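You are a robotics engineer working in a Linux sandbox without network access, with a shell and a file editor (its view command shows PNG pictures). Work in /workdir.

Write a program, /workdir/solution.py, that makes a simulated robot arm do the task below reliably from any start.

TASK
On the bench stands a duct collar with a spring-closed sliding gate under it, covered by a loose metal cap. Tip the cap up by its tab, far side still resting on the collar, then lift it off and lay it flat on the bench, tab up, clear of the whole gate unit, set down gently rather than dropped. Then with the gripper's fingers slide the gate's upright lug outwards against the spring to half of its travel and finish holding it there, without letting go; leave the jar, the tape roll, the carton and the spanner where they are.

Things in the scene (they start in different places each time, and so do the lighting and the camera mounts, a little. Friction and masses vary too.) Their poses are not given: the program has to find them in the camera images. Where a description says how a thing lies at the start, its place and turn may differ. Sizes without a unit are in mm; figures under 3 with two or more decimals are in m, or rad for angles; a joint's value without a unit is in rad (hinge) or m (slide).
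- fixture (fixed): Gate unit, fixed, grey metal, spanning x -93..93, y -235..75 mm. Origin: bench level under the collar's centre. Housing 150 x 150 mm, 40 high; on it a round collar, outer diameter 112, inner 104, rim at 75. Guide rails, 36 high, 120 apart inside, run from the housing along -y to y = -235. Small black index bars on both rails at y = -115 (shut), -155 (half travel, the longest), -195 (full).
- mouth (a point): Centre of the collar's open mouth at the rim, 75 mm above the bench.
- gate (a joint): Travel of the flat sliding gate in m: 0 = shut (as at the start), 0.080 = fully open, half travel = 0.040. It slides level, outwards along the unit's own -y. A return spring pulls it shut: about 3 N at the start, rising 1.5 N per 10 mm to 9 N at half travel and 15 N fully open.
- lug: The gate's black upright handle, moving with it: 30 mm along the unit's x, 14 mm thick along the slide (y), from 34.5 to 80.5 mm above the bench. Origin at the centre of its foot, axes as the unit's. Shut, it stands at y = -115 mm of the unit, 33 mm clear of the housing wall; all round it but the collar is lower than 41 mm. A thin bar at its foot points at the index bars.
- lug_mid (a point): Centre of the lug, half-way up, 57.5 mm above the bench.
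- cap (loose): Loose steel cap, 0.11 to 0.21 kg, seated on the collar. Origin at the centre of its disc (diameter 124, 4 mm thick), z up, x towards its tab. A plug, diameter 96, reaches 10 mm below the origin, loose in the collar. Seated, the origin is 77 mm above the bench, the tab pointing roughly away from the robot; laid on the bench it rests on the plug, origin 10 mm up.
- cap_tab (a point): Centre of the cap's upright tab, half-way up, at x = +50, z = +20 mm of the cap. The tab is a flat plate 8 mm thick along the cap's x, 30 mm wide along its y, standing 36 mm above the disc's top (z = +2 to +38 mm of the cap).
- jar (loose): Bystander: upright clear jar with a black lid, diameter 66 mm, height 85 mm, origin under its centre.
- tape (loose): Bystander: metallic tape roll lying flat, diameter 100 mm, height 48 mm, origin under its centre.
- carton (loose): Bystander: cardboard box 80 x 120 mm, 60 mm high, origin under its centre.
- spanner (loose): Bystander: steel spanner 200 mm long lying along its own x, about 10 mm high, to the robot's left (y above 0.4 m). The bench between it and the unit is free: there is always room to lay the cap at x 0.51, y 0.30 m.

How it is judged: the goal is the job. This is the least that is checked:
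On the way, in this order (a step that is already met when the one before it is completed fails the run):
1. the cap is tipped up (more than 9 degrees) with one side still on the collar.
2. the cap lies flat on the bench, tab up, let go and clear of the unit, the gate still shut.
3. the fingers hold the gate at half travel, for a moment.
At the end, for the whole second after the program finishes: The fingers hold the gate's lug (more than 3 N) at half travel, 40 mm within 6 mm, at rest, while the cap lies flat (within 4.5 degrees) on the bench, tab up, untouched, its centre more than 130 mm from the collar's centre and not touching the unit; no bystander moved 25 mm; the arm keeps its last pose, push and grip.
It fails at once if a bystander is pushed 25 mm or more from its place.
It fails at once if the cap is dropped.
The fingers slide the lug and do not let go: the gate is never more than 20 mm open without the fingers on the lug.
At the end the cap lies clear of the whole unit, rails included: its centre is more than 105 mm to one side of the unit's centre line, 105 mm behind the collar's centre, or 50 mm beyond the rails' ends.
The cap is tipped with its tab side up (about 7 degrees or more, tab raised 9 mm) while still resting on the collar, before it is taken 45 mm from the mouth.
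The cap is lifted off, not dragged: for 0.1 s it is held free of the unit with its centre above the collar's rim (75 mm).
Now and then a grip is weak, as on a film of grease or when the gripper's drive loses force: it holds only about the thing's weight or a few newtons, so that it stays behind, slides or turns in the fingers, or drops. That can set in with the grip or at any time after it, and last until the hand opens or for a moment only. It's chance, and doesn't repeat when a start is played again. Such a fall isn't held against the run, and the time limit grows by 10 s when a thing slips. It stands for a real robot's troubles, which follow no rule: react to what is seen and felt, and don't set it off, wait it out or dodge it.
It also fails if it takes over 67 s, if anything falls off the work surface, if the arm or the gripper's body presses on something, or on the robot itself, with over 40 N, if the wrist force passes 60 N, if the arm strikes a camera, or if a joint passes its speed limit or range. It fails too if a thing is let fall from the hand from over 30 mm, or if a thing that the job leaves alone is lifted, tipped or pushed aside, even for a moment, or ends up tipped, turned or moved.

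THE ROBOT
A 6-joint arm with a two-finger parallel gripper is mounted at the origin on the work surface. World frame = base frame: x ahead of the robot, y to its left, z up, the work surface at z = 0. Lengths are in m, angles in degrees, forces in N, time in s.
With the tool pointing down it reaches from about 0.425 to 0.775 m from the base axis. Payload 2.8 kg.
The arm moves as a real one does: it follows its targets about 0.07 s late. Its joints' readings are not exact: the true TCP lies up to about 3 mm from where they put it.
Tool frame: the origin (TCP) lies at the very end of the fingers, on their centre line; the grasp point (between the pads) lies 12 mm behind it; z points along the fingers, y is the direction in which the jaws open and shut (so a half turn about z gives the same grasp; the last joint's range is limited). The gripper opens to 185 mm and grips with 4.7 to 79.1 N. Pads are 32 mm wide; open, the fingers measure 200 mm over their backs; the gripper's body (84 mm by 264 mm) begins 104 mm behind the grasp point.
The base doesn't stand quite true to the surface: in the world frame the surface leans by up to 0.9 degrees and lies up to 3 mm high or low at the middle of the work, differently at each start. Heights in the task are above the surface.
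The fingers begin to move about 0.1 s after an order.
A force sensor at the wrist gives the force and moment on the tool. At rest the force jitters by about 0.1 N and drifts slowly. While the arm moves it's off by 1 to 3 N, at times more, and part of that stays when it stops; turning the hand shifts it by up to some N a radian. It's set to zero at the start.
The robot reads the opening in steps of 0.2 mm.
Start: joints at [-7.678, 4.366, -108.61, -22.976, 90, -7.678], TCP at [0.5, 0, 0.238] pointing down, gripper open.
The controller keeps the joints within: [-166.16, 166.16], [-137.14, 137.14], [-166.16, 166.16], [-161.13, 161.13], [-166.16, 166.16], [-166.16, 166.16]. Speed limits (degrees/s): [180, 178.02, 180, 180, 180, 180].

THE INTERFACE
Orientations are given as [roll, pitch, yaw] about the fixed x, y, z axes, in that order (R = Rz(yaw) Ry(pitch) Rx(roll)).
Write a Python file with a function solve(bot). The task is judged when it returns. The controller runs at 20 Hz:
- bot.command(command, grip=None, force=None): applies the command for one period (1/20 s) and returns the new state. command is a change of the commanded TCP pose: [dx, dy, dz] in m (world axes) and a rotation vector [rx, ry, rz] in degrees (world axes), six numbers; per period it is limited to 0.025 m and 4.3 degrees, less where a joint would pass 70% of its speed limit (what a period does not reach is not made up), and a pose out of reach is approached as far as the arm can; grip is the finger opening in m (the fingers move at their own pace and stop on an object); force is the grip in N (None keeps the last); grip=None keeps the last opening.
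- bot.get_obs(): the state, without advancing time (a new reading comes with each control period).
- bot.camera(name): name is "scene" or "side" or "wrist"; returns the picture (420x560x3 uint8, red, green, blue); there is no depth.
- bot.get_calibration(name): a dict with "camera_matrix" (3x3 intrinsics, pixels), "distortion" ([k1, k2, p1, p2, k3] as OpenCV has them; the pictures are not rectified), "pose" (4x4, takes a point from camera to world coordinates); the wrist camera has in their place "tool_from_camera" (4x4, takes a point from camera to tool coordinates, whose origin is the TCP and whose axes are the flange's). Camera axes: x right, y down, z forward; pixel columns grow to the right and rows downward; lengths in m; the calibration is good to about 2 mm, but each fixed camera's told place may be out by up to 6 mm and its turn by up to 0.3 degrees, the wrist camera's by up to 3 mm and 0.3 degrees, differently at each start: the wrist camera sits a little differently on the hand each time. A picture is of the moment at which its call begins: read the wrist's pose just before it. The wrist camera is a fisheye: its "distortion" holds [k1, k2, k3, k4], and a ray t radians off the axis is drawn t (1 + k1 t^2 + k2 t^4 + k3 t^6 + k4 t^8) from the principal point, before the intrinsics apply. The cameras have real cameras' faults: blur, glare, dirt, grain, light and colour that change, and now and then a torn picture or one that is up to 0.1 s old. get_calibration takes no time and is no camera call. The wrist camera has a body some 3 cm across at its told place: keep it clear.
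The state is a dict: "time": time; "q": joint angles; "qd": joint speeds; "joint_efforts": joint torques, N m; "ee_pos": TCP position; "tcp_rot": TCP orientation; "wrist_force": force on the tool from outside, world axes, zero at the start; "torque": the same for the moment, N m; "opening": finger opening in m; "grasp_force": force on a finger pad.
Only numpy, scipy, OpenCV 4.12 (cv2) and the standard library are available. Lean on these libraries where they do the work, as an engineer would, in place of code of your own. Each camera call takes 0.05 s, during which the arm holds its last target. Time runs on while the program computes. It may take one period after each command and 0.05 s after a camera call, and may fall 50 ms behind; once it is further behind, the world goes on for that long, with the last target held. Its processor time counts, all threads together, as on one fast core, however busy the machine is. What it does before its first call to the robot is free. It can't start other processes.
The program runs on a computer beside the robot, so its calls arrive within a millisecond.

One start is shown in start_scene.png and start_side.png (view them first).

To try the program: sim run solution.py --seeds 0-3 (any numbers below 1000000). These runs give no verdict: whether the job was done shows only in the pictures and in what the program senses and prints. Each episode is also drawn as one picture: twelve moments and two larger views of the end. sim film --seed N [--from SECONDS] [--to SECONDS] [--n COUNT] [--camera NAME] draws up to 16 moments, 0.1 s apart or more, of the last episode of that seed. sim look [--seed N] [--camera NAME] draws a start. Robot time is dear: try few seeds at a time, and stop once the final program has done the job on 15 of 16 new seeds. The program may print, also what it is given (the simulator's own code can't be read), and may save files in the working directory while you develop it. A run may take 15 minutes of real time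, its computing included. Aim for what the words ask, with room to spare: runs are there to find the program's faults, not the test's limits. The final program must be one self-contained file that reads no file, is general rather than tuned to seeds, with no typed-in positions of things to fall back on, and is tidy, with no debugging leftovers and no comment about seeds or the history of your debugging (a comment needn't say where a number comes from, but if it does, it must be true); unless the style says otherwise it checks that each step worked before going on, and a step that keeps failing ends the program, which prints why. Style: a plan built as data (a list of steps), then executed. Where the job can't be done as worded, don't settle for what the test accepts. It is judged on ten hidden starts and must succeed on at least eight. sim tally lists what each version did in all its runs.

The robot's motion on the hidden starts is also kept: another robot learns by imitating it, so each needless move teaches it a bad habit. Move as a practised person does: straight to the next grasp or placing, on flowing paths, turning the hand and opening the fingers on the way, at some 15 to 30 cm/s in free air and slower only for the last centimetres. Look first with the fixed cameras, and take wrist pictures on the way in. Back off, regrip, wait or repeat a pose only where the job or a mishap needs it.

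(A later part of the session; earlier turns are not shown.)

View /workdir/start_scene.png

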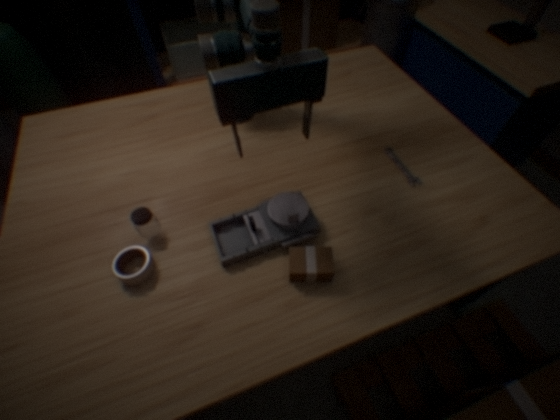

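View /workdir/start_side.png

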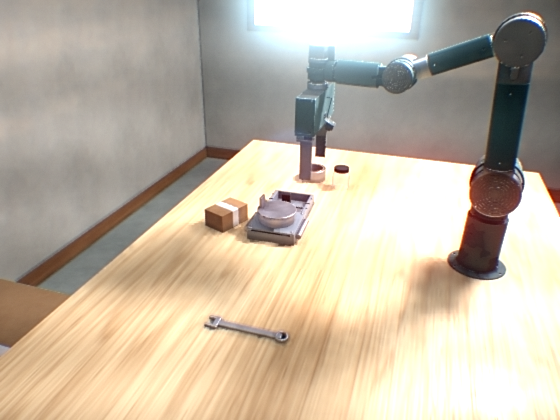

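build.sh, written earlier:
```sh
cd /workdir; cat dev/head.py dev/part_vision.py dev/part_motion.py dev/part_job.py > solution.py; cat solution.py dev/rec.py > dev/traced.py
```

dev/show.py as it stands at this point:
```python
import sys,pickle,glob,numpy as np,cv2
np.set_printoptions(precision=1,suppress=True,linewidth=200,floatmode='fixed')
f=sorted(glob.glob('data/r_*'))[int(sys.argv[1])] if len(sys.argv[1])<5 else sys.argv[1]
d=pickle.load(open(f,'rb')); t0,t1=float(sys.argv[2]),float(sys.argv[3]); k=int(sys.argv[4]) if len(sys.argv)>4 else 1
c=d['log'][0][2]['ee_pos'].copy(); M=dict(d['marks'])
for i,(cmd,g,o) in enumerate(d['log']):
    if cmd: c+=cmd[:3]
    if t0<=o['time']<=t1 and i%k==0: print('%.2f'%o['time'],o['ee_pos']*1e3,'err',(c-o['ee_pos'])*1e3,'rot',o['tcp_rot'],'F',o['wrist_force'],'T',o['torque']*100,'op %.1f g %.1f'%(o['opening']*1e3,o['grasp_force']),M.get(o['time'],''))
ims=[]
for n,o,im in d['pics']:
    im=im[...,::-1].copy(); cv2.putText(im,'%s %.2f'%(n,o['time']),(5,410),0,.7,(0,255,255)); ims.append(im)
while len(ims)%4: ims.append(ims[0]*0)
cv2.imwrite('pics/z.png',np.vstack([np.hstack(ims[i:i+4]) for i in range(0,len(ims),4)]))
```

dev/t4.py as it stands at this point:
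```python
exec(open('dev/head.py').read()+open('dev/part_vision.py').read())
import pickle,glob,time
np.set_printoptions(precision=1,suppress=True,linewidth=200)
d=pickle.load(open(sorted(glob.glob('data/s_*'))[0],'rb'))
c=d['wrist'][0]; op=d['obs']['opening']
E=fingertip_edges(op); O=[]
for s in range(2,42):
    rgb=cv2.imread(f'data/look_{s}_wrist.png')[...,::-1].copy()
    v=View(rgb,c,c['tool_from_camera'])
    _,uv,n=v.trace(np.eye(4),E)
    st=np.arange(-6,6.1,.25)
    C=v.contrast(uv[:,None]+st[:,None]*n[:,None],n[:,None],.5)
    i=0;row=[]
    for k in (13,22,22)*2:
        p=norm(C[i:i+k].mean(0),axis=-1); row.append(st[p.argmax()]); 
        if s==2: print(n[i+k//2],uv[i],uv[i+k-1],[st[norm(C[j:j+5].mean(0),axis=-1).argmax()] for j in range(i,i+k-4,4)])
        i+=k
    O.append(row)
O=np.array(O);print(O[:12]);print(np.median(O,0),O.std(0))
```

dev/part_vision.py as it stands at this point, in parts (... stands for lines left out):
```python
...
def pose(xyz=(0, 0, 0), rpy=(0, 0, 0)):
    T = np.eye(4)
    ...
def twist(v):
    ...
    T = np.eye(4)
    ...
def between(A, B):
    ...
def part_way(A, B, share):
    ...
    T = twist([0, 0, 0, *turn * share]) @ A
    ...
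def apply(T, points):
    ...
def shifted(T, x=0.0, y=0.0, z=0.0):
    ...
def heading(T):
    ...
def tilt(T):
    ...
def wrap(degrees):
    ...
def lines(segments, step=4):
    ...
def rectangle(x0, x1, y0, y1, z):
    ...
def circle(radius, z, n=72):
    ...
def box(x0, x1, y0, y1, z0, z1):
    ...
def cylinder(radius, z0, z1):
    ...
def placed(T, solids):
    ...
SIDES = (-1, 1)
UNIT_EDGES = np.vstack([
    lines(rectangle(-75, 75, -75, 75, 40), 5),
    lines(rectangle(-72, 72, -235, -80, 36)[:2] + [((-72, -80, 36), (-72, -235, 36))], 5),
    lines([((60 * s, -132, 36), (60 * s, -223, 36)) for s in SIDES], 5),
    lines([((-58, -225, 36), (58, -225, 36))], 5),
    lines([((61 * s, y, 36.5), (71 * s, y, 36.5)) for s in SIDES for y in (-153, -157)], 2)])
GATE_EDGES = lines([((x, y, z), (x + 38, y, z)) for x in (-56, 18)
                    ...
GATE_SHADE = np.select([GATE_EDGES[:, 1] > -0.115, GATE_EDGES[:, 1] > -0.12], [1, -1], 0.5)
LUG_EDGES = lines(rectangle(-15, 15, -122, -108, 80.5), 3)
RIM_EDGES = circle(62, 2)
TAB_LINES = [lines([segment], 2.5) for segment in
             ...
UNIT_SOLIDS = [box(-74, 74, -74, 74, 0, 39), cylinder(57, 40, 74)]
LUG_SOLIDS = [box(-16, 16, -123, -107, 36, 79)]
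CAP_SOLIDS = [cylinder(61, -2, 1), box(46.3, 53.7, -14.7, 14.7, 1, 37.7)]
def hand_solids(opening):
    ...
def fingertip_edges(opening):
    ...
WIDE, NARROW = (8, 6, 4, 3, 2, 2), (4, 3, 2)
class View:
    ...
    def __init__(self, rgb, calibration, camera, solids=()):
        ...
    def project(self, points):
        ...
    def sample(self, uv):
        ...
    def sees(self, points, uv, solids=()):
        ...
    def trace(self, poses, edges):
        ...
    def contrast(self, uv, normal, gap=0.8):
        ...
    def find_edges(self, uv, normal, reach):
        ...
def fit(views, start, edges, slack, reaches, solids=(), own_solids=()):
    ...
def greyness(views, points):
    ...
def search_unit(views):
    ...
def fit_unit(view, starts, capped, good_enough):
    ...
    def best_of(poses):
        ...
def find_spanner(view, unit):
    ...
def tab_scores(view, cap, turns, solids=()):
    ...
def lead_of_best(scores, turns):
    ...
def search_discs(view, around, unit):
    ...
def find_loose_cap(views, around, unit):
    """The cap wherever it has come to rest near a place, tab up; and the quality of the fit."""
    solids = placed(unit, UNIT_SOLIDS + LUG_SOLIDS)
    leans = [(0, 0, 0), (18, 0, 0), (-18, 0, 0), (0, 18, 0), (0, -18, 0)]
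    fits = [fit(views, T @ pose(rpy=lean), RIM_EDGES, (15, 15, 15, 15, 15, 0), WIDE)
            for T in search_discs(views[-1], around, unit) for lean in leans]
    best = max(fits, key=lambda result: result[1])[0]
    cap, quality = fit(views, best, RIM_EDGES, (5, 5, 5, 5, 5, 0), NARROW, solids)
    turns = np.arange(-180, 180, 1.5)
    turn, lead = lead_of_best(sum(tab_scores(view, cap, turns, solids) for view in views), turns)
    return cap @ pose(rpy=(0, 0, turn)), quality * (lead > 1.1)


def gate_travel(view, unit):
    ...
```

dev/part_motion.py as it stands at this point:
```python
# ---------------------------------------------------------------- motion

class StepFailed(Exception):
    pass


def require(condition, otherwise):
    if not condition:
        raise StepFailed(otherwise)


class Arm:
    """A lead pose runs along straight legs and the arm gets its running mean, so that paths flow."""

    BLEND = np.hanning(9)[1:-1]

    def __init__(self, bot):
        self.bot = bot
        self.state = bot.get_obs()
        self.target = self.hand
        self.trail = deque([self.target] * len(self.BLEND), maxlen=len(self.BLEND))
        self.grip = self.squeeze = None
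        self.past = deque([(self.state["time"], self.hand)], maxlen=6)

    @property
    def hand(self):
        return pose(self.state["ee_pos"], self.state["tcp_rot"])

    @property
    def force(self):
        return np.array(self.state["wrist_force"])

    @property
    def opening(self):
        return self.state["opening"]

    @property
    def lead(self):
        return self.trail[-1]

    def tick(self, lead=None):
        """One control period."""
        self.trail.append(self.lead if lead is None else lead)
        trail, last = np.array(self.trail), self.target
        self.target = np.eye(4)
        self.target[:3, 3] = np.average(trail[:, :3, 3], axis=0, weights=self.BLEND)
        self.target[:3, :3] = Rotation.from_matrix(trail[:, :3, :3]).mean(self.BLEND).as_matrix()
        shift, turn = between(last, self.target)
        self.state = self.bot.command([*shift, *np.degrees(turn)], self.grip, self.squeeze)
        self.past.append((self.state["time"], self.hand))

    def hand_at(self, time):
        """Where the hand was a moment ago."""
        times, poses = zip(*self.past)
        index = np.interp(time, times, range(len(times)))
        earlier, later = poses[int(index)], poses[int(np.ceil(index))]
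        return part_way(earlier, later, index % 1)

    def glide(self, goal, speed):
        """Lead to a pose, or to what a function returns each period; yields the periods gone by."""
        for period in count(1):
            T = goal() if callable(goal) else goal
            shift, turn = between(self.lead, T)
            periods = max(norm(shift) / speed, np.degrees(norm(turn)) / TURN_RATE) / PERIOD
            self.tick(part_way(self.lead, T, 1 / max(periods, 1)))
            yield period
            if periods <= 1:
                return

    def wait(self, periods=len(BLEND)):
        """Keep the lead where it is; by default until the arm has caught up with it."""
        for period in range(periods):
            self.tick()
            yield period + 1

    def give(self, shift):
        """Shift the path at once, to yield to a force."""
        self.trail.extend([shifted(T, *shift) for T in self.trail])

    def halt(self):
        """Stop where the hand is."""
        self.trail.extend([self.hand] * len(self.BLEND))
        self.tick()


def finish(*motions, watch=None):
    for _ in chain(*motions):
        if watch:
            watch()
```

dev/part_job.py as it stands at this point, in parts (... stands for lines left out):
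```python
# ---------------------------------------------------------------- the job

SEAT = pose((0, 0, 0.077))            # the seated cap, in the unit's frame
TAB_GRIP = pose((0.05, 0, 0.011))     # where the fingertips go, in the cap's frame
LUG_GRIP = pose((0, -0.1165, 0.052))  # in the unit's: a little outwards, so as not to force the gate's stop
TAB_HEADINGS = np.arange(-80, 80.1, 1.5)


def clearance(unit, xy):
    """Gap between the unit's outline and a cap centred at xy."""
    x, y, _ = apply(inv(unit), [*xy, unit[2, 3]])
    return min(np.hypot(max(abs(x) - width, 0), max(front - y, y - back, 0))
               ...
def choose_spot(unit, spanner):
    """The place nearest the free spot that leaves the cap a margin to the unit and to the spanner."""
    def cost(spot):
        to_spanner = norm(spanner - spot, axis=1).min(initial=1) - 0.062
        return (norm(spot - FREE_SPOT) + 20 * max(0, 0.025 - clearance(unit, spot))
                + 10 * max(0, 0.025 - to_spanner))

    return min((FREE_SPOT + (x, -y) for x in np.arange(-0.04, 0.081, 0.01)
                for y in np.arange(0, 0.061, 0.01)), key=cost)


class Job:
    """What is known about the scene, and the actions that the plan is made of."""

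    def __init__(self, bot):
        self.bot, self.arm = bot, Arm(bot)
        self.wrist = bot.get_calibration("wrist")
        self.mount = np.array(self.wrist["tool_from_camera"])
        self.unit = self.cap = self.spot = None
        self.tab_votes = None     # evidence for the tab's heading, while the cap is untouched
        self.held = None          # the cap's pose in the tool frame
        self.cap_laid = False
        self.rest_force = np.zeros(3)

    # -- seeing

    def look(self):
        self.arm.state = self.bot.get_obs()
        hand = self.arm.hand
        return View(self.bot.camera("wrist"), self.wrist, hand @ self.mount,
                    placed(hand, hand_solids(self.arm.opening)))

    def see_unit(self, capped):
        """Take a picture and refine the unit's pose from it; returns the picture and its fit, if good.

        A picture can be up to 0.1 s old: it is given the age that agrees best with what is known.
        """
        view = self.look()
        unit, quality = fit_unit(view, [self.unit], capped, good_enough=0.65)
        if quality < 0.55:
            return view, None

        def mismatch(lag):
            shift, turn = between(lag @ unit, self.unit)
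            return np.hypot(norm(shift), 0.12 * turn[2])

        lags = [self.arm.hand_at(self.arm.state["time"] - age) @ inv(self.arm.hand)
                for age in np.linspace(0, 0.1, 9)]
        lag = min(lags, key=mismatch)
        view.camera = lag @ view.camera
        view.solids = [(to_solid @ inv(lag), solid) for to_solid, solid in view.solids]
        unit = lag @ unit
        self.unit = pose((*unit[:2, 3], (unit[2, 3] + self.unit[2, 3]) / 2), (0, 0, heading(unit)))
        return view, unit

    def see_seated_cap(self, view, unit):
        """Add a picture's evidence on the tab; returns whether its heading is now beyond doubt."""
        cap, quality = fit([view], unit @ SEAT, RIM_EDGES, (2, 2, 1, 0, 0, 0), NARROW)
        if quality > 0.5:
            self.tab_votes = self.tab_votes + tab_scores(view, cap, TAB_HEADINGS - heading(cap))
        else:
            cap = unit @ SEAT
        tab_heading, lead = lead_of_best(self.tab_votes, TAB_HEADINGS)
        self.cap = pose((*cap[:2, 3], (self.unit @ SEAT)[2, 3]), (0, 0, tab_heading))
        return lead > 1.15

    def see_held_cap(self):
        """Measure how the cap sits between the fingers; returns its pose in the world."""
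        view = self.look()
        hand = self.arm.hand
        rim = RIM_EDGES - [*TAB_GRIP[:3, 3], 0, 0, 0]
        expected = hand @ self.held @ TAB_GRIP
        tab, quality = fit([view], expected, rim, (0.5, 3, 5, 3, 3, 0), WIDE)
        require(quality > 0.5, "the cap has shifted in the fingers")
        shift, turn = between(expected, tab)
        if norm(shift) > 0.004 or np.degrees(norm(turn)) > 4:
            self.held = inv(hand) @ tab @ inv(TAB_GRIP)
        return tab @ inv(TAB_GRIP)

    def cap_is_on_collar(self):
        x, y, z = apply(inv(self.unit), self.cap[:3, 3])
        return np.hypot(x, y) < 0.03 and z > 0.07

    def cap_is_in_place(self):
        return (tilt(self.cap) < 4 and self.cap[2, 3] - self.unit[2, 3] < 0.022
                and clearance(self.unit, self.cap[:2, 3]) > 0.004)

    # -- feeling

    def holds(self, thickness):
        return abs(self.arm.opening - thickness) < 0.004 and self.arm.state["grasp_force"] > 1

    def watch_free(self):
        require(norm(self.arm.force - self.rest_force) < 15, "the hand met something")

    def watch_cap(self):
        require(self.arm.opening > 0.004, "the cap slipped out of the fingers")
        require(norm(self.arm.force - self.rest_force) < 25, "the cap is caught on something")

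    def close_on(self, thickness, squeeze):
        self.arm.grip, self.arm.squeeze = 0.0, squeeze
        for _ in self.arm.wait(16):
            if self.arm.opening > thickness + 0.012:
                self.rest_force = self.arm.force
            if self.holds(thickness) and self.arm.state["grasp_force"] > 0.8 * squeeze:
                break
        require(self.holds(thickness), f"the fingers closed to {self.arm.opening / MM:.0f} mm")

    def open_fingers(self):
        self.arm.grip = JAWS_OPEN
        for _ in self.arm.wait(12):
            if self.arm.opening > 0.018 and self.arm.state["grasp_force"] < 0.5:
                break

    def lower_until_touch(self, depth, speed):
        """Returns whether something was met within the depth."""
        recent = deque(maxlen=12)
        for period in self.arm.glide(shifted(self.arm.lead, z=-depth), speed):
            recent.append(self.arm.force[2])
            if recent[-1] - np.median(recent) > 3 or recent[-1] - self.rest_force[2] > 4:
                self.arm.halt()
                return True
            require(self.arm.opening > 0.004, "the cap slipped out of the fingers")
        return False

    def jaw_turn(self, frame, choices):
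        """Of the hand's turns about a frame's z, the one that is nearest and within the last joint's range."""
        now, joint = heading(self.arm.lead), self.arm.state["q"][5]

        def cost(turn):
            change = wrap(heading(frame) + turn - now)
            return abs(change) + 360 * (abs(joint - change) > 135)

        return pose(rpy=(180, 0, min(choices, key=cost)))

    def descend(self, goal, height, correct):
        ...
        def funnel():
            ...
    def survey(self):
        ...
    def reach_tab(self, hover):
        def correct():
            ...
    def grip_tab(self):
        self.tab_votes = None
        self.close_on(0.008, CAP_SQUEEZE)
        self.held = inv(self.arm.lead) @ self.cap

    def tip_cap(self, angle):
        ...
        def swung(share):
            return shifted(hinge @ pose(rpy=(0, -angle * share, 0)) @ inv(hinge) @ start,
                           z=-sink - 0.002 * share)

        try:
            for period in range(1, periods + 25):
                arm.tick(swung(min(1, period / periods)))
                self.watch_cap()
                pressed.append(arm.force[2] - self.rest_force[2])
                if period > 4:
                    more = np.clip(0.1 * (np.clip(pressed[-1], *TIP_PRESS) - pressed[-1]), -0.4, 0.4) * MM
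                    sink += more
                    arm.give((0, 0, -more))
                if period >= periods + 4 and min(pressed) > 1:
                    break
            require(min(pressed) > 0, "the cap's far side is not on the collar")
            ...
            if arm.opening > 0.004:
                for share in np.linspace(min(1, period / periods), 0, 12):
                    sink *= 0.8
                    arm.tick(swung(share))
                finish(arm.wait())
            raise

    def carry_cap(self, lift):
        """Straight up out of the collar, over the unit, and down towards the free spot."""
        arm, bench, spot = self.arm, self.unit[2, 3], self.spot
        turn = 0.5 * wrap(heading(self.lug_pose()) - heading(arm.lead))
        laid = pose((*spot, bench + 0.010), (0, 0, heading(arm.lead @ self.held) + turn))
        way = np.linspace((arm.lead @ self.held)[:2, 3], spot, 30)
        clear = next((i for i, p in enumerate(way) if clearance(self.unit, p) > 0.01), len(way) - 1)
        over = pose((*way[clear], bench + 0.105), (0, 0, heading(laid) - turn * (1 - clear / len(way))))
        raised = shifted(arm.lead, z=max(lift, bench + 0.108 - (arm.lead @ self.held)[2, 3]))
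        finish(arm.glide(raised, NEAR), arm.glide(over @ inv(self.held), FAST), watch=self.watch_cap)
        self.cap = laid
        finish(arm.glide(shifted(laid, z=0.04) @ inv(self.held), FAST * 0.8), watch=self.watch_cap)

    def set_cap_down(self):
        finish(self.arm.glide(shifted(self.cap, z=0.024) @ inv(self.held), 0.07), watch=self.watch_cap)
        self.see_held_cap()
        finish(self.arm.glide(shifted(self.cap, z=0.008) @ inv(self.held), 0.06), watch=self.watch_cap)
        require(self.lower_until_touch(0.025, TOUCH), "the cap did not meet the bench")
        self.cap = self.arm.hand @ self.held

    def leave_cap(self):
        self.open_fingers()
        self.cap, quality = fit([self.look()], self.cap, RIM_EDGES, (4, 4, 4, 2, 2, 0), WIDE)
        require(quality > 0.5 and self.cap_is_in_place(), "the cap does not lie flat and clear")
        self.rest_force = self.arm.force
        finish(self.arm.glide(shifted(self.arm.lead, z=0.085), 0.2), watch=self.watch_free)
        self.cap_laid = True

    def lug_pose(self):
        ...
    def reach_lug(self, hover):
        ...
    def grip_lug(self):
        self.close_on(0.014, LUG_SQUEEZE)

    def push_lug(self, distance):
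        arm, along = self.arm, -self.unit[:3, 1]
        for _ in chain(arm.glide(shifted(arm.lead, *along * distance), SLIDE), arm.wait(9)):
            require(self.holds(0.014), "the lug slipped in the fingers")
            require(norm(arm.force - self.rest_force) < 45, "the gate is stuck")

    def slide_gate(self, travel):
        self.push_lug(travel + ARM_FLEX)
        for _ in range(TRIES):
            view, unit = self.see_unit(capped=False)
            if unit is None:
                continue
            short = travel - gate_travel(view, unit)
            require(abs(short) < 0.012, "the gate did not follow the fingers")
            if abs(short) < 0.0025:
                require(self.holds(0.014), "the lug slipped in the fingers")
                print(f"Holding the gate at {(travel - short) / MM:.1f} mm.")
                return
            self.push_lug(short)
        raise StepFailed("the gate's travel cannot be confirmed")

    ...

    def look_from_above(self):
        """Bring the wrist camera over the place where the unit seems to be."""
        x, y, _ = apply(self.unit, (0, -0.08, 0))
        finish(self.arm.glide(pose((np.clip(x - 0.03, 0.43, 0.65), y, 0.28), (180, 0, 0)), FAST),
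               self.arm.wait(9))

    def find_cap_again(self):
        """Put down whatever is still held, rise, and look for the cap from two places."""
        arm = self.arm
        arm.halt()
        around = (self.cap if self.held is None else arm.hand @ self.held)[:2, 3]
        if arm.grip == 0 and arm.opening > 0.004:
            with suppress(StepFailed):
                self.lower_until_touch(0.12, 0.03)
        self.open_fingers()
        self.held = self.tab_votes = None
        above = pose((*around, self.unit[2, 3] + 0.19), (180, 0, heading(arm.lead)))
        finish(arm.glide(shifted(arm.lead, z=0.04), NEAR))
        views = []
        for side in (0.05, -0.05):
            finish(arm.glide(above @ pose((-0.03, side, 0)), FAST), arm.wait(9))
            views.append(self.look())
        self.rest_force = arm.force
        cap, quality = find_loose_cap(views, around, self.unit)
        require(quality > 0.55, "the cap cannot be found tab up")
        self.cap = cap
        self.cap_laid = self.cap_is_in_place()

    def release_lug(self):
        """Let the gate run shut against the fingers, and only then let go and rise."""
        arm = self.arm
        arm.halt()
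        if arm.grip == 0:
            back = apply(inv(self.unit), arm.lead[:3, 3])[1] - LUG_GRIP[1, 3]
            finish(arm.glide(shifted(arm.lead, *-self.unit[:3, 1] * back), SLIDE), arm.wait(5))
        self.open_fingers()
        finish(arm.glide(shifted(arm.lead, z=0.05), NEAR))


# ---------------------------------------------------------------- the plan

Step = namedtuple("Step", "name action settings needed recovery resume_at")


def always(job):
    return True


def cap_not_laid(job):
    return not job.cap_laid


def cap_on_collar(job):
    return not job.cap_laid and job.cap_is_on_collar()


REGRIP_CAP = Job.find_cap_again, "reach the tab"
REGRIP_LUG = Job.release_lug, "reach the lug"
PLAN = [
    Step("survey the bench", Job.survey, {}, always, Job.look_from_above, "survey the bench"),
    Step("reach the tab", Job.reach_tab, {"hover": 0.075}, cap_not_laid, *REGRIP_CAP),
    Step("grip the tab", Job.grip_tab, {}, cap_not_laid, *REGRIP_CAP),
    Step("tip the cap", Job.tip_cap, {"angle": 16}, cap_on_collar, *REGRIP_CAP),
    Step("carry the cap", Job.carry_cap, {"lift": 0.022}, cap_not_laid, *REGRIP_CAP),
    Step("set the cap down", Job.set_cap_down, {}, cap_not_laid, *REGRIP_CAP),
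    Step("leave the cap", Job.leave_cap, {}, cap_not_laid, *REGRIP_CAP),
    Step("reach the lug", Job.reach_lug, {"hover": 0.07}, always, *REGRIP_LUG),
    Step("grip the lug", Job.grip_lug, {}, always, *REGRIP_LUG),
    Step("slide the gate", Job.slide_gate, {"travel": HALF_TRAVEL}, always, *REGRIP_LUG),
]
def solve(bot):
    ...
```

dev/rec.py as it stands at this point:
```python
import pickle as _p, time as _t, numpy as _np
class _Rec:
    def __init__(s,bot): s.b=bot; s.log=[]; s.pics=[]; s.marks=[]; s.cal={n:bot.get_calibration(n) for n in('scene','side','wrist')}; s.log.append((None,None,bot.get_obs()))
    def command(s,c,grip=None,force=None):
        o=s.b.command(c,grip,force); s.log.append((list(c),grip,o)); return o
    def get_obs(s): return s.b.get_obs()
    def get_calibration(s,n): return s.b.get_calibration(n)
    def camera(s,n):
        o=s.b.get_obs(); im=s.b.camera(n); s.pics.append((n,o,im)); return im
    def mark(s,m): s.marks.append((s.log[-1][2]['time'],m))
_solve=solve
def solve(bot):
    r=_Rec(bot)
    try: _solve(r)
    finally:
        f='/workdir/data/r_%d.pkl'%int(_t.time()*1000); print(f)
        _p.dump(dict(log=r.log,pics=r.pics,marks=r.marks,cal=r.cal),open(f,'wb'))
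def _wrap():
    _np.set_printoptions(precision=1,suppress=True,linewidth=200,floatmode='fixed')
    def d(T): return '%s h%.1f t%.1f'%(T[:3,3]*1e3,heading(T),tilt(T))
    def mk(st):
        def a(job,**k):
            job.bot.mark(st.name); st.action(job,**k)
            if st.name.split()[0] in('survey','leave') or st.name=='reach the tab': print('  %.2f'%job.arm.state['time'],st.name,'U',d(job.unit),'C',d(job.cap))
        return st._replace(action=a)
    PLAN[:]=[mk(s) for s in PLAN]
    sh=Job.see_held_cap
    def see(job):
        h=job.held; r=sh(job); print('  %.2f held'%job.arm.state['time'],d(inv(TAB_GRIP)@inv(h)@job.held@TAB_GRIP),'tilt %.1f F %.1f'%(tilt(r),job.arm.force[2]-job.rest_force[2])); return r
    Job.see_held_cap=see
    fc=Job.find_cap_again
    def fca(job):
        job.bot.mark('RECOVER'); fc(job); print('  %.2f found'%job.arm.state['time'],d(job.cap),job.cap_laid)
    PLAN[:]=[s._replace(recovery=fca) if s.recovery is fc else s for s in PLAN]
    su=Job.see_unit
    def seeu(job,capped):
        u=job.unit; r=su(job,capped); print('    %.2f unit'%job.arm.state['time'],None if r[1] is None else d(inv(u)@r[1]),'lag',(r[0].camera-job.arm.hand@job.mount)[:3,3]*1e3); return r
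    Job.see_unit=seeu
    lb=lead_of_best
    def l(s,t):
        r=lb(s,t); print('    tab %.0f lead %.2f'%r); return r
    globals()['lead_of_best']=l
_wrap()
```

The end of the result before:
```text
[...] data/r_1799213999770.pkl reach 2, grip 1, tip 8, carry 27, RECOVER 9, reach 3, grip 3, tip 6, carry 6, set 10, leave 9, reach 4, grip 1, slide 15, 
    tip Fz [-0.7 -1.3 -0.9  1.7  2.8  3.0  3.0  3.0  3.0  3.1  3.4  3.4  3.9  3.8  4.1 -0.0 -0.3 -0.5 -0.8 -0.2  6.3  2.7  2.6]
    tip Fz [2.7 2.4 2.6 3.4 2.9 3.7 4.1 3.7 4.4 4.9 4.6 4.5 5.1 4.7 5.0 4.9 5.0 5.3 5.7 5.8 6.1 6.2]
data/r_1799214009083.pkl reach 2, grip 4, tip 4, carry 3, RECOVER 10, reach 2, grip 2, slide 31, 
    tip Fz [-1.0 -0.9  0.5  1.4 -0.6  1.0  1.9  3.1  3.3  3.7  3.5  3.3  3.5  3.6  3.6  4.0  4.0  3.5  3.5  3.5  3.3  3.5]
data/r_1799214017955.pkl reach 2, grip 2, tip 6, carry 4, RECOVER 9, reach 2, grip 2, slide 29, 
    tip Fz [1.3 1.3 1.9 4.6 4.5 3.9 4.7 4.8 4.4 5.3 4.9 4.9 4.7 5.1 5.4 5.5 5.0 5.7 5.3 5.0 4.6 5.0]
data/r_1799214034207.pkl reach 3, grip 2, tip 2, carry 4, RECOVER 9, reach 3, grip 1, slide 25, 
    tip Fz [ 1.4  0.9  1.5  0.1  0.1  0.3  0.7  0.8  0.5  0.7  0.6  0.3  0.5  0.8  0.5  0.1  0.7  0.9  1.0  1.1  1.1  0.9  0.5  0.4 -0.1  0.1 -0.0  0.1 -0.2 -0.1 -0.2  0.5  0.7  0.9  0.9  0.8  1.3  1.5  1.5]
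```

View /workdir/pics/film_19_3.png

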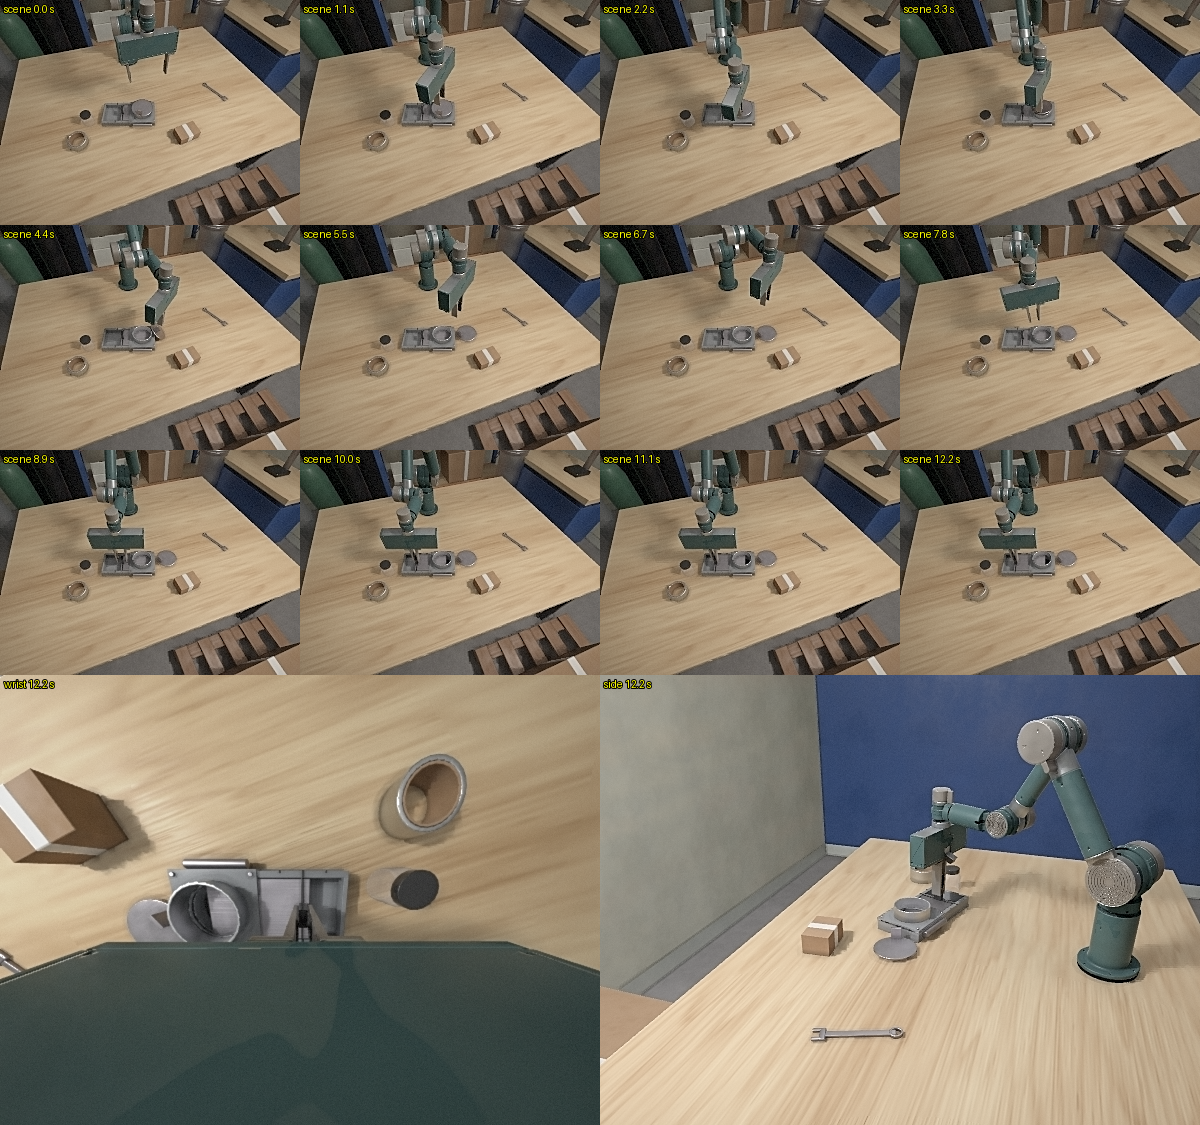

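```bash
cd /workdir; cat > dev/t8.py <<'E'
import sys; exec(open('solution.py').read())
import pickle,glob,time
np.set_printoptions(precision=1,suppress=True,linewidth=200)
outs=[]
def D(T): return '%s %s'%(T[:3,3]*1e3,np.degrees(between(np.eye(4),T)[1]))
for f,k,sg in (('data/r_1799213999770.pkl',3,90),('data/r_1799214034207.pkl',3,90),('data/r_1799214009083.pkl',3,90)):
    d=pickle.load(open(f,'rb')); c=d['cal']['wrist']; o=d['pics'][1][1]; rgb=d['pics'][1][2]; M=c['tool_from_camera']
    F,qf=fit([View(rgb,c,M)],np.eye(4),fingertip_edges(o['opening']),(3,3,1,0,0,0),(6,4,2)); M=inv(F)@M
    _,o,rgb=d['pics'][k]; H=pose(o['ee_pos'],o['tcp_rot']); v=View(rgb,c,H@M,placed(H,hand_solids(o['opening'])))
    ex=H@inv(pose(rpy=(180,0,sg))); rim=RIM_EDGES-[*TAB_GRIP[:3,3],0,0,0]
    for z in (0,-.008,-.016):
      for sl in ((0.5,3,5,3,3,0),(1,3,8,3,6,0)):
        T,q=fit([v],ex@pose((0,0,z)),rim,sl,WIDE); print(o['time'],z,D(inv(ex)@T),q)
    z=cv2.resize(rgb[...,::-1],None,fx=3,fy=3,interpolation=2)
    for p in v.trace(ex,rim)[1]: cv2.circle(z,tuple(((p+.5)*3).astype(int)),1,(0,0,255),-1)
    outs.append(z[400:1000,400:1050])
cv2.imwrite('pics/z.png',np.hstack(outs))
E
python3 dev/t8.py
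```

View /workdir/pics/z.png

```text
3.475 0 [-0.1 -0.1  3.3] [1.2 2.4 0. ] 0.6904761904761905
3.475 0 [-0.4 -0.2  2.3] [1.3 2.7 0. ] 0.7142857142857143
3.475 -0.008 [-0.3  0.1 -2. ] [0.9 4.8 0.1] 0.6136363636363636
3.475 -0.008 [-0.5  0.1 -3.3] [0.9 5.5 0.1] 0.5909090909090909
3.475 -0.016 [ -0.   -0.3 -15. ] [0.1 0.8 0. ] 0.26666666666666666
3.475 -0.016 [ -0.1  -0.3 -15. ] [0.  0.7 0. ] 0.24444444444444444
4.2333 0 [-0.4 -0.4  3.4] [ 0.7  3.1 -0. ] 0.868421052631579
4.2333 0 [-0.8 -0.3  1.7] [ 0.4  3.6 -0. ] 0.9210526315789473
4.2333 -0.008 [-0.6 -0.1 -2.8] [-0.2  6.4  0.4] 0.875
4.2333 -0.008 [-0.7 -0.  -3.2] [-0.3  6.8  0.3] 0.925
4.2333 -0.016 [ -0.2  -2.3 -14.6] [0.  1.4 0.1] 0.3902439024390244
4.2333 -0.016 [ -0.9  -1.5 -15.4] [0.3 3.3 0.1] 0.4878048780487805
3.4333 0 [ 0.  -0.6  2. ] [-1.4  1.9 -0. ] 0.6
3.4333 0 [ 0.2 -0.7  1.5] [-1.3  2.6  0. ] 0.65
3.4333 -0.008 [-0.1 -0.9 -5.1] [ 1.2  2.9 -0. ] 0.7857142857142857
3.4333 -0.008 [ 0.  -1.1 -7.3] [-0.8  3.1  0. ] 0.7857142857142857
3.4333 -0.016 [ -0.   -1.  -10.1] [-1.2  4.4  0.1] 0.8372093023255814
3.4333 -0.016 [  0.1  -1.1 -11.1] [-0.7  5.3  0.1] 0.8837209302325582
```

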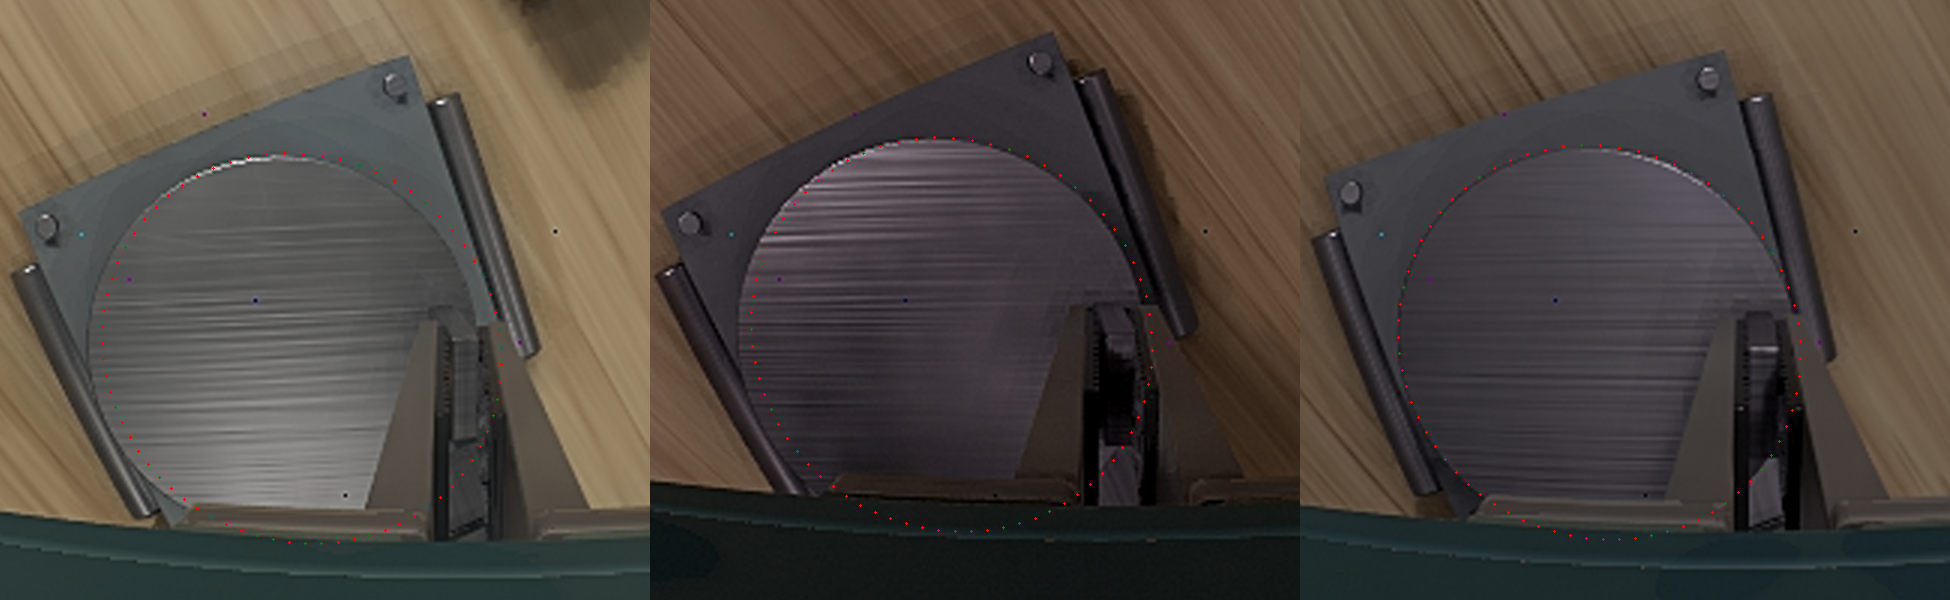

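```bash
cd /workdir; python3 - <<'E'
exec(open('dev/ed.py').read())
edit('dev/part_vision.py',
'''    turns = np.arange(-180, 180, 1.5)
''','''    level, level_quality = fit(views, pose(cap[:3, 3]), RIM_EDGES, (5, 5, 8, 0, 0, 0), WIDE, solids)
    if tilt(cap) < 8 and level_quality > 0.9 * quality:
        cap, quality = level, level_quality
    turns = np.arange(-180, 180, 1.5)
''')
edit('dev/part_motion.py',
'''        self.past = deque(''','''        self.weak_for = 0   # periods for which the pads have pressed much less than ordered
        self.past = deque(''',
'''        self.past.append((self.state["time"], self.hand))
''','''        self.past.append((self.state["time"], self.hand))
        weak = self.grip == 0 and self.state["grasp_force"] < 0.6 * self.squeeze
        self.weak_for = self.weak_for + 1 if weak else 0
''')
edit('dev/part_job.py',
('    def see_held_cap','    def cap_is_on'),'',
('    def cap_is_in_place','    def open_fingers'),'''    def cap_is_in_place(self):
        return (tilt(self.cap) < 3 and self.cap[2, 3] - self.unit[2, 3] < 0.02
                and clearance(self.unit, self.cap[:2, 3]) > 0.008)

    def hand_is_at_tab(self):
        return norm(apply(inv(self.cap @ TAB_GRIP), self.arm.lead[:3, 3])) < 0.003

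    # -- feeling

    def watch_free(self):
        require(norm(self.arm.force - self.rest_force) < 15, "the hand met something")

    def watch_cap(self):
        require(self.arm.opening > TAB_THICKNESS / 2, "the cap slipped out of the fingers")
        require(norm(self.arm.force - self.rest_force) < 20, "the cap is caught on something")

    def watch_firm_cap(self):
        self.watch_cap()
        require(self.arm.weak_for < 2, "the grip has gone weak")

    def watch_lug(self):
        require(abs(self.arm.opening - LUG_THICKNESS) < 0.003, "the lug slipped in the fingers")
        require(self.arm.weak_for < 2, "the grip has gone weak")
        require(norm(self.arm.force - self.rest_force) < 50, "the gate is stuck")

    def close_on(self, thickness, squeeze):
        arm = self.arm
        arm.grip, arm.squeeze = 0.0, squeeze
        for _ in arm.wait(12):
            if arm.opening > thickness + 0.012:
                self.rest_force = arm.force
            elif not arm.weak_for and arm.opening < thickness + 0.001:
                break
        require(abs(arm.opening - thickness) < 0.003, f"the fingers closed to {arm.opening / MM:.0f} mm")
        require(not arm.weak_for, "the grip is weak")

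''',
'if self.arm.opening > 0.018 and','if self.arm.opening > 0.02 and',
('    def lower_until_touch','    def jaw_turn'),'''    def lower_until_touch(self, *legs):
        """Take the held cap down by legs of (depth, speed); returns whether it met something."""
        arm, recent = self.arm, deque(maxlen=12)
        for depth, speed in legs:
            for _ in arm.glide(shifted(arm.lead, z=-depth), speed):
                recent.append(arm.force[2])
                if recent[-1] - np.median(recent) > 3 or recent[-1] - self.rest_force[2] > 4:
                    arm.halt()
                    return True
                self.watch_cap()
        return False

''',
'self.close_on(0.008,','self.close_on(TAB_THICKNESS,','self.close_on(0.014,','self.close_on(LUG_THICKNESS,',
'TAB_HEADINGS =','TAB_THICKNESS, LUG_THICKNESS = 0.008, 0.014\nTAB_HEADINGS =',
'''                self.watch_cap()
                pressed''','''                self.watch_firm_cap()
                pressed''',
('            require(min(pressed) > 0,','    def carry_cap'),'''            require(min(pressed) > 1 and abs(sink) < 0.008, "the cap's far side is not on the collar")
            require(arm.opening < TAB_THICKNESS + 0.001, "the cap has not tipped with the fingers")
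        except StepFailed:
            if arm.opening > TAB_THICKNESS / 2:
                for period in reversed(range(min(period, periods))):
                    sink *= period / (period + 1)
                    arm.tick(swung(period / periods))
                    if arm.force[2] - self.rest_force[2] > 9:
                        arm.grip = JAWS_OPEN
                finish(arm.wait(3))
            raise

''',
'''        finish(arm.glide(raised, NEAR), arm.glide(over @ inv(self.held), FAST), watch=self.watch_cap)
        self.cap = laid
        finish(arm.glide(shifted(laid, z=0.04) @ inv(self.held), FAST * 0.8), watch=self.watch_cap)
''','''        finish(arm.glide(raised, NEAR), watch=self.watch_firm_cap)
        finish(arm.glide(over @ inv(self.held), FAST),
               arm.glide(shifted(laid, z=0.04) @ inv(self.held), 0.2), watch=self.watch_cap)
        self.cap = laid
''',
('        finish(self.arm.glide(shifted(self.cap, z=0.024)','        require(quality > 0.5 and self.cap_is'),'''        touched = self.lower_until_touch((0.02, 0.08), (0.012, 0.04), (0.022, TOUCH))
        require(touched, "the cap did not meet the bench")

    def leave_cap(self):
        self.open_fingers()
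        self.cap, quality = fit([self.look()], self.cap, RIM_EDGES, (4, 4, 5, 0.5, 0.5, 0), WIDE)
''',
('        arm, along = self.arm','    def slide_gate'),'''        goal = shifted(self.arm.lead, *-self.unit[:3, 1] * distance)
        finish(self.arm.glide(goal, SLIDE), self.arm.wait(9), watch=self.watch_lug)

''',
'''                require(self.holds(0.014), "the lug slipped in the fingers")
''','''                finish(self.arm.wait(2), watch=self.watch_lug)
''',
('    def find_cap_again','    def release_lug'),'''    def find_cap_again(self):
        """Put down whatever is still held, rise, and look for the cap, from two places if need be."""
        arm = self.arm
        arm.halt()
        around = (self.cap if self.held is None else arm.hand @ self.held)[:2, 3]
        if self.held is not None and arm.grip == 0 and arm.opening > TAB_THICKNESS / 2:
            with suppress(StepFailed):
                self.lower_until_touch((0.12, 0.035))
        self.open_fingers()
        self.held = self.tab_votes = None
        above = pose((*around, self.unit[2, 3] + 0.19), (180, 0, heading(arm.lead)))
        finish(arm.glide(arm.lead @ pose((0, 0, -0.035)), NEAR))
        views = []
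        for side in (0.04, -0.05):
            finish(arm.glide(above @ pose((-0.03, side, 0)), FAST), arm.wait(9))
            views.append(self.look())
            cap, quality = find_loose_cap(views, around, self.unit)
            if quality > 0.55:
                self.cap = cap
                seated = tilt(cap) < 1 and norm(between(cap, self.unit @ SEAT)[0]) < 0.005
                if quality > 0.7 and (seated or self.cap_is_in_place()):
                    break
        require(quality > 0.55, "the cap cannot be found tab up")
        self.rest_force = arm.force
        self.cap_laid = self.cap_is_in_place()

    def release_tab(self):
        """Open the fingers for a fresh grip; if the tab is not between them, look for it."""
        if TAB_THICKNESS / 2 < self.arm.opening and self.hand_is_at_tab():
            self.open_fingers()
            self.held = None
        else:
            self.find_cap_again()

''',
('        self.open_fingers()\n        finish(arm.glide(shifted(arm.lead, z=0.05)','# ------'),'''        gripped = arm.grip == 0 and arm.opening > LUG_THICKNESS / 2
        self.open_fingers()
        if not gripped:
            finish(arm.glide(shifted(arm.lead, z=0.05), NEAR))


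''',
'''    """Let the gate run shut against the fingers, and only then let go and rise."""''','''    """Let the gate run shut against the fingers, and only then let go; rise if the lug was missed."""''',
'''    # -- feeling''','''    def hand_is_at_lug(self):
        return norm(between(self.arm.lead, self.lug_pose())[0]) < 0.004

    # -- feeling''',
('def cap_on_collar','def solve'),'''def away_from_tab(job):
    return not job.cap_laid and not job.hand_is_at_tab()


def cap_on_collar(job):
    return not job.cap_laid and job.cap_is_on_collar()


def away_from_lug(job):
    return not job.hand_is_at_lug()


LOOK_AGAIN = Job.look_from_above, "survey the bench"
FIND_CAP = Job.find_cap_again, "reach the tab"
REGRIP_TAB = Job.release_tab, "reach the tab"
REGRIP_LUG = Job.release_lug, "reach the lug"
PLAN = [
    Step("survey the bench", Job.survey, {}, always, *LOOK_AGAIN),
    Step("reach the tab", Job.reach_tab, {"hover": 0.075}, away_from_tab, *FIND_CAP),
    Step("grip the tab", Job.grip_tab, {}, cap_not_laid, *REGRIP_TAB),
    Step("tip the cap", Job.tip_cap, {"angle": 16}, cap_on_collar, *REGRIP_TAB),
    Step("carry the cap", Job.carry_cap, {"lift": 0.025}, cap_not_laid, *FIND_CAP),
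    Step("set the cap down", Job.set_cap_down, {}, cap_not_laid, *FIND_CAP),
    Step("leave the cap", Job.leave_cap, {}, cap_not_laid, *FIND_CAP),
    Step("reach the lug", Job.reach_lug, {"hover": 0.07}, away_from_lug, *REGRIP_LUG),
    Step("grip the lug", Job.grip_lug, {}, always, *REGRIP_LUG),
    Step("slide the gate", Job.slide_gate, {"travel": HALF_TRAVEL}, always, *REGRIP_LUG),
]


''')
edit('dev/rec.py',('    sh=Job.see_held','    fc=Job'),'',"    PLAN[:]=[s._replace(recovery","    Job.find_cap_again=fca\n    PLAN[:]=[s._replace(recovery")
E
sh dev/build.sh; . dev/inj.sh
inj 6 "tip the cap" 0.5 0.6 weak; inj 7 "carry the cap" 0.25 0.3 drop; inj 9 "carry the cap" 0.35 0.3 drop;  inj 10 "slide the gate" 0.6 0.4 lug
```

```text
seed 6: ran (14.24 s, 0.14 s of it while the program computed)
  peaks (forces smoothed over 0.04 s; joint_speed as a share of its limit): {'wrist_N': 29.06, 'joint_speed': 0.4}
  printed:
        tab -18 lead 2.49
      0.00 survey the bench U [529.3  12.2   3.8] h-11.1 t0.0 C [530.6  12.6  80.8] h-18.5 t0.0
        tab -18 lead 2.15
      2.19 reach the tab U [529.6  12.1   4.0] h-10.9 t0.0 C [530.3  12.2  81.0] h-18.5 t0.0
    Could not tip the cap: the grip has gone weak.
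      9.09 leave the cap U [529.6  12.1   4.0] h-10.9 t0.0 C [512.6 301.5  14.5] h-59.7 t0.1
    Holding the gate at 40.0 mm.
    /workdir/data/r_1799214188351.pkl
seed 6 drawn, picture: /workdir/pics/film_22_6.png
1 run
seed 7: ran (16.47 s, 0.57 s of it while the program computed)
  peaks (forces smoothed over 0.04 s; joint_speed as a share of its limit): {'wrist_N': 22.67, 'joint_speed': 0.69}
  printed:
        tab -8 lead 1.53
      0.00 survey the bench U [562.5  75.4   2.2] h-21.4 t0.0 C [562.1  76.0  79.2] h-8.0 t0.0
        tab -8 lead 1.80
      2.34 reach the tab U [563.5  75.4   2.2] h-21.4 t0.0 C [562.9  75.7  79.2] h-8.0 t0.0
    Could not carry the cap: the cap is caught on something.
        tab -18 lead 1.05
        tab -14 lead 1.83
      6.75 found [568.1 114.1  87.4] h-13.5 t0.0 False
      8.42 reach the tab U [563.5  75.4   2.2] h-21.4 t0.0 C [568.1 114.1  87.4] h-13.5 t0.0
      11.57 leave the cap U [563.5  75.4   2.2] h-21.4 t0.0 C [511.4 301.5  13.3] h-62.4 t0.1
    Holding the gate at 40.0 mm.
    /workdir/data/r_1799214204113.pkl
seed 7 drawn, picture: /workdir/pics/film_23_7.png
1 run
seed 9: ran (18.11 s, 0.56 s of it while the program computed)
  peaks (forces smoothed over 0.04 s; joint_speed as a share of its limit): {'wrist_N': 9.6, 'joint_speed': 0.42}
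  printed:
        tab 42 lead 1.47
      0.00 survey the bench U [577.2 -28.1   0.5] h22.4 t0.0 C [577.3 -26.1  77.5] h41.5 t0.0
        tab 42 lead 1.54
      1.89 reach the tab U [577.0 -26.6   0.7] h22.1 t0.0 C [576.7 -25.5  77.7] h41.5 t0.0
    Could not carry the cap: the cap slipped out of the fingers.
        tab 54 lead 1.30
        tab 52 lead 1.94
      6.59 found [579.8   8.3  85.0] h52.5 t0.0 False
      8.21 reach the tab U [577.0 -26.6   0.7] h22.1 t0.0 C [579.8   8.3  85.0] h52.5 t0.0
      12.46 leave the cap U [577.0 -26.6   0.7] h22.1 t0.0 C [508.7 300.8  10.1] h82.3 t0.0
    Holding the gate at 41.5 mm.
    /workdir/data/r_1799214219884.pkl
seed 9 drawn, picture: /workdir/pics/film_24_9.png
1 run
seed 10: ran (14.49 s, 0.14 s of it while the program computed)
  peaks (forces smoothed over 0.04 s; joint_speed as a share of its limit): {'wrist_N': 26.74, 'joint_speed': 0.45}
  printed:
        tab 18 lead 1.71
      0.00 survey the bench U [499.2  61.5   1.8] h0.9 t0.0 C [499.4  61.0  78.8] h17.5 t0.0
        tab 18 lead 1.75
      2.24 reach the tab U [499.0  62.0   1.9] h1.1 t0.0 C [498.7  60.9  78.9] h17.5 t0.0
      7.14 leave the cap U [499.0  62.0   1.9] h1.1 t0.0 C [511.2 300.7  12.2] h54.3 t0.0
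    Could not slide the gate: the lug slipped in the fingers.
    Holding the gate at 39.0 mm.
    /workdir/data/r_1799214229579.pkl
seed 10 drawn, picture: /workdir/pics/film_25_10.png
1 run
```

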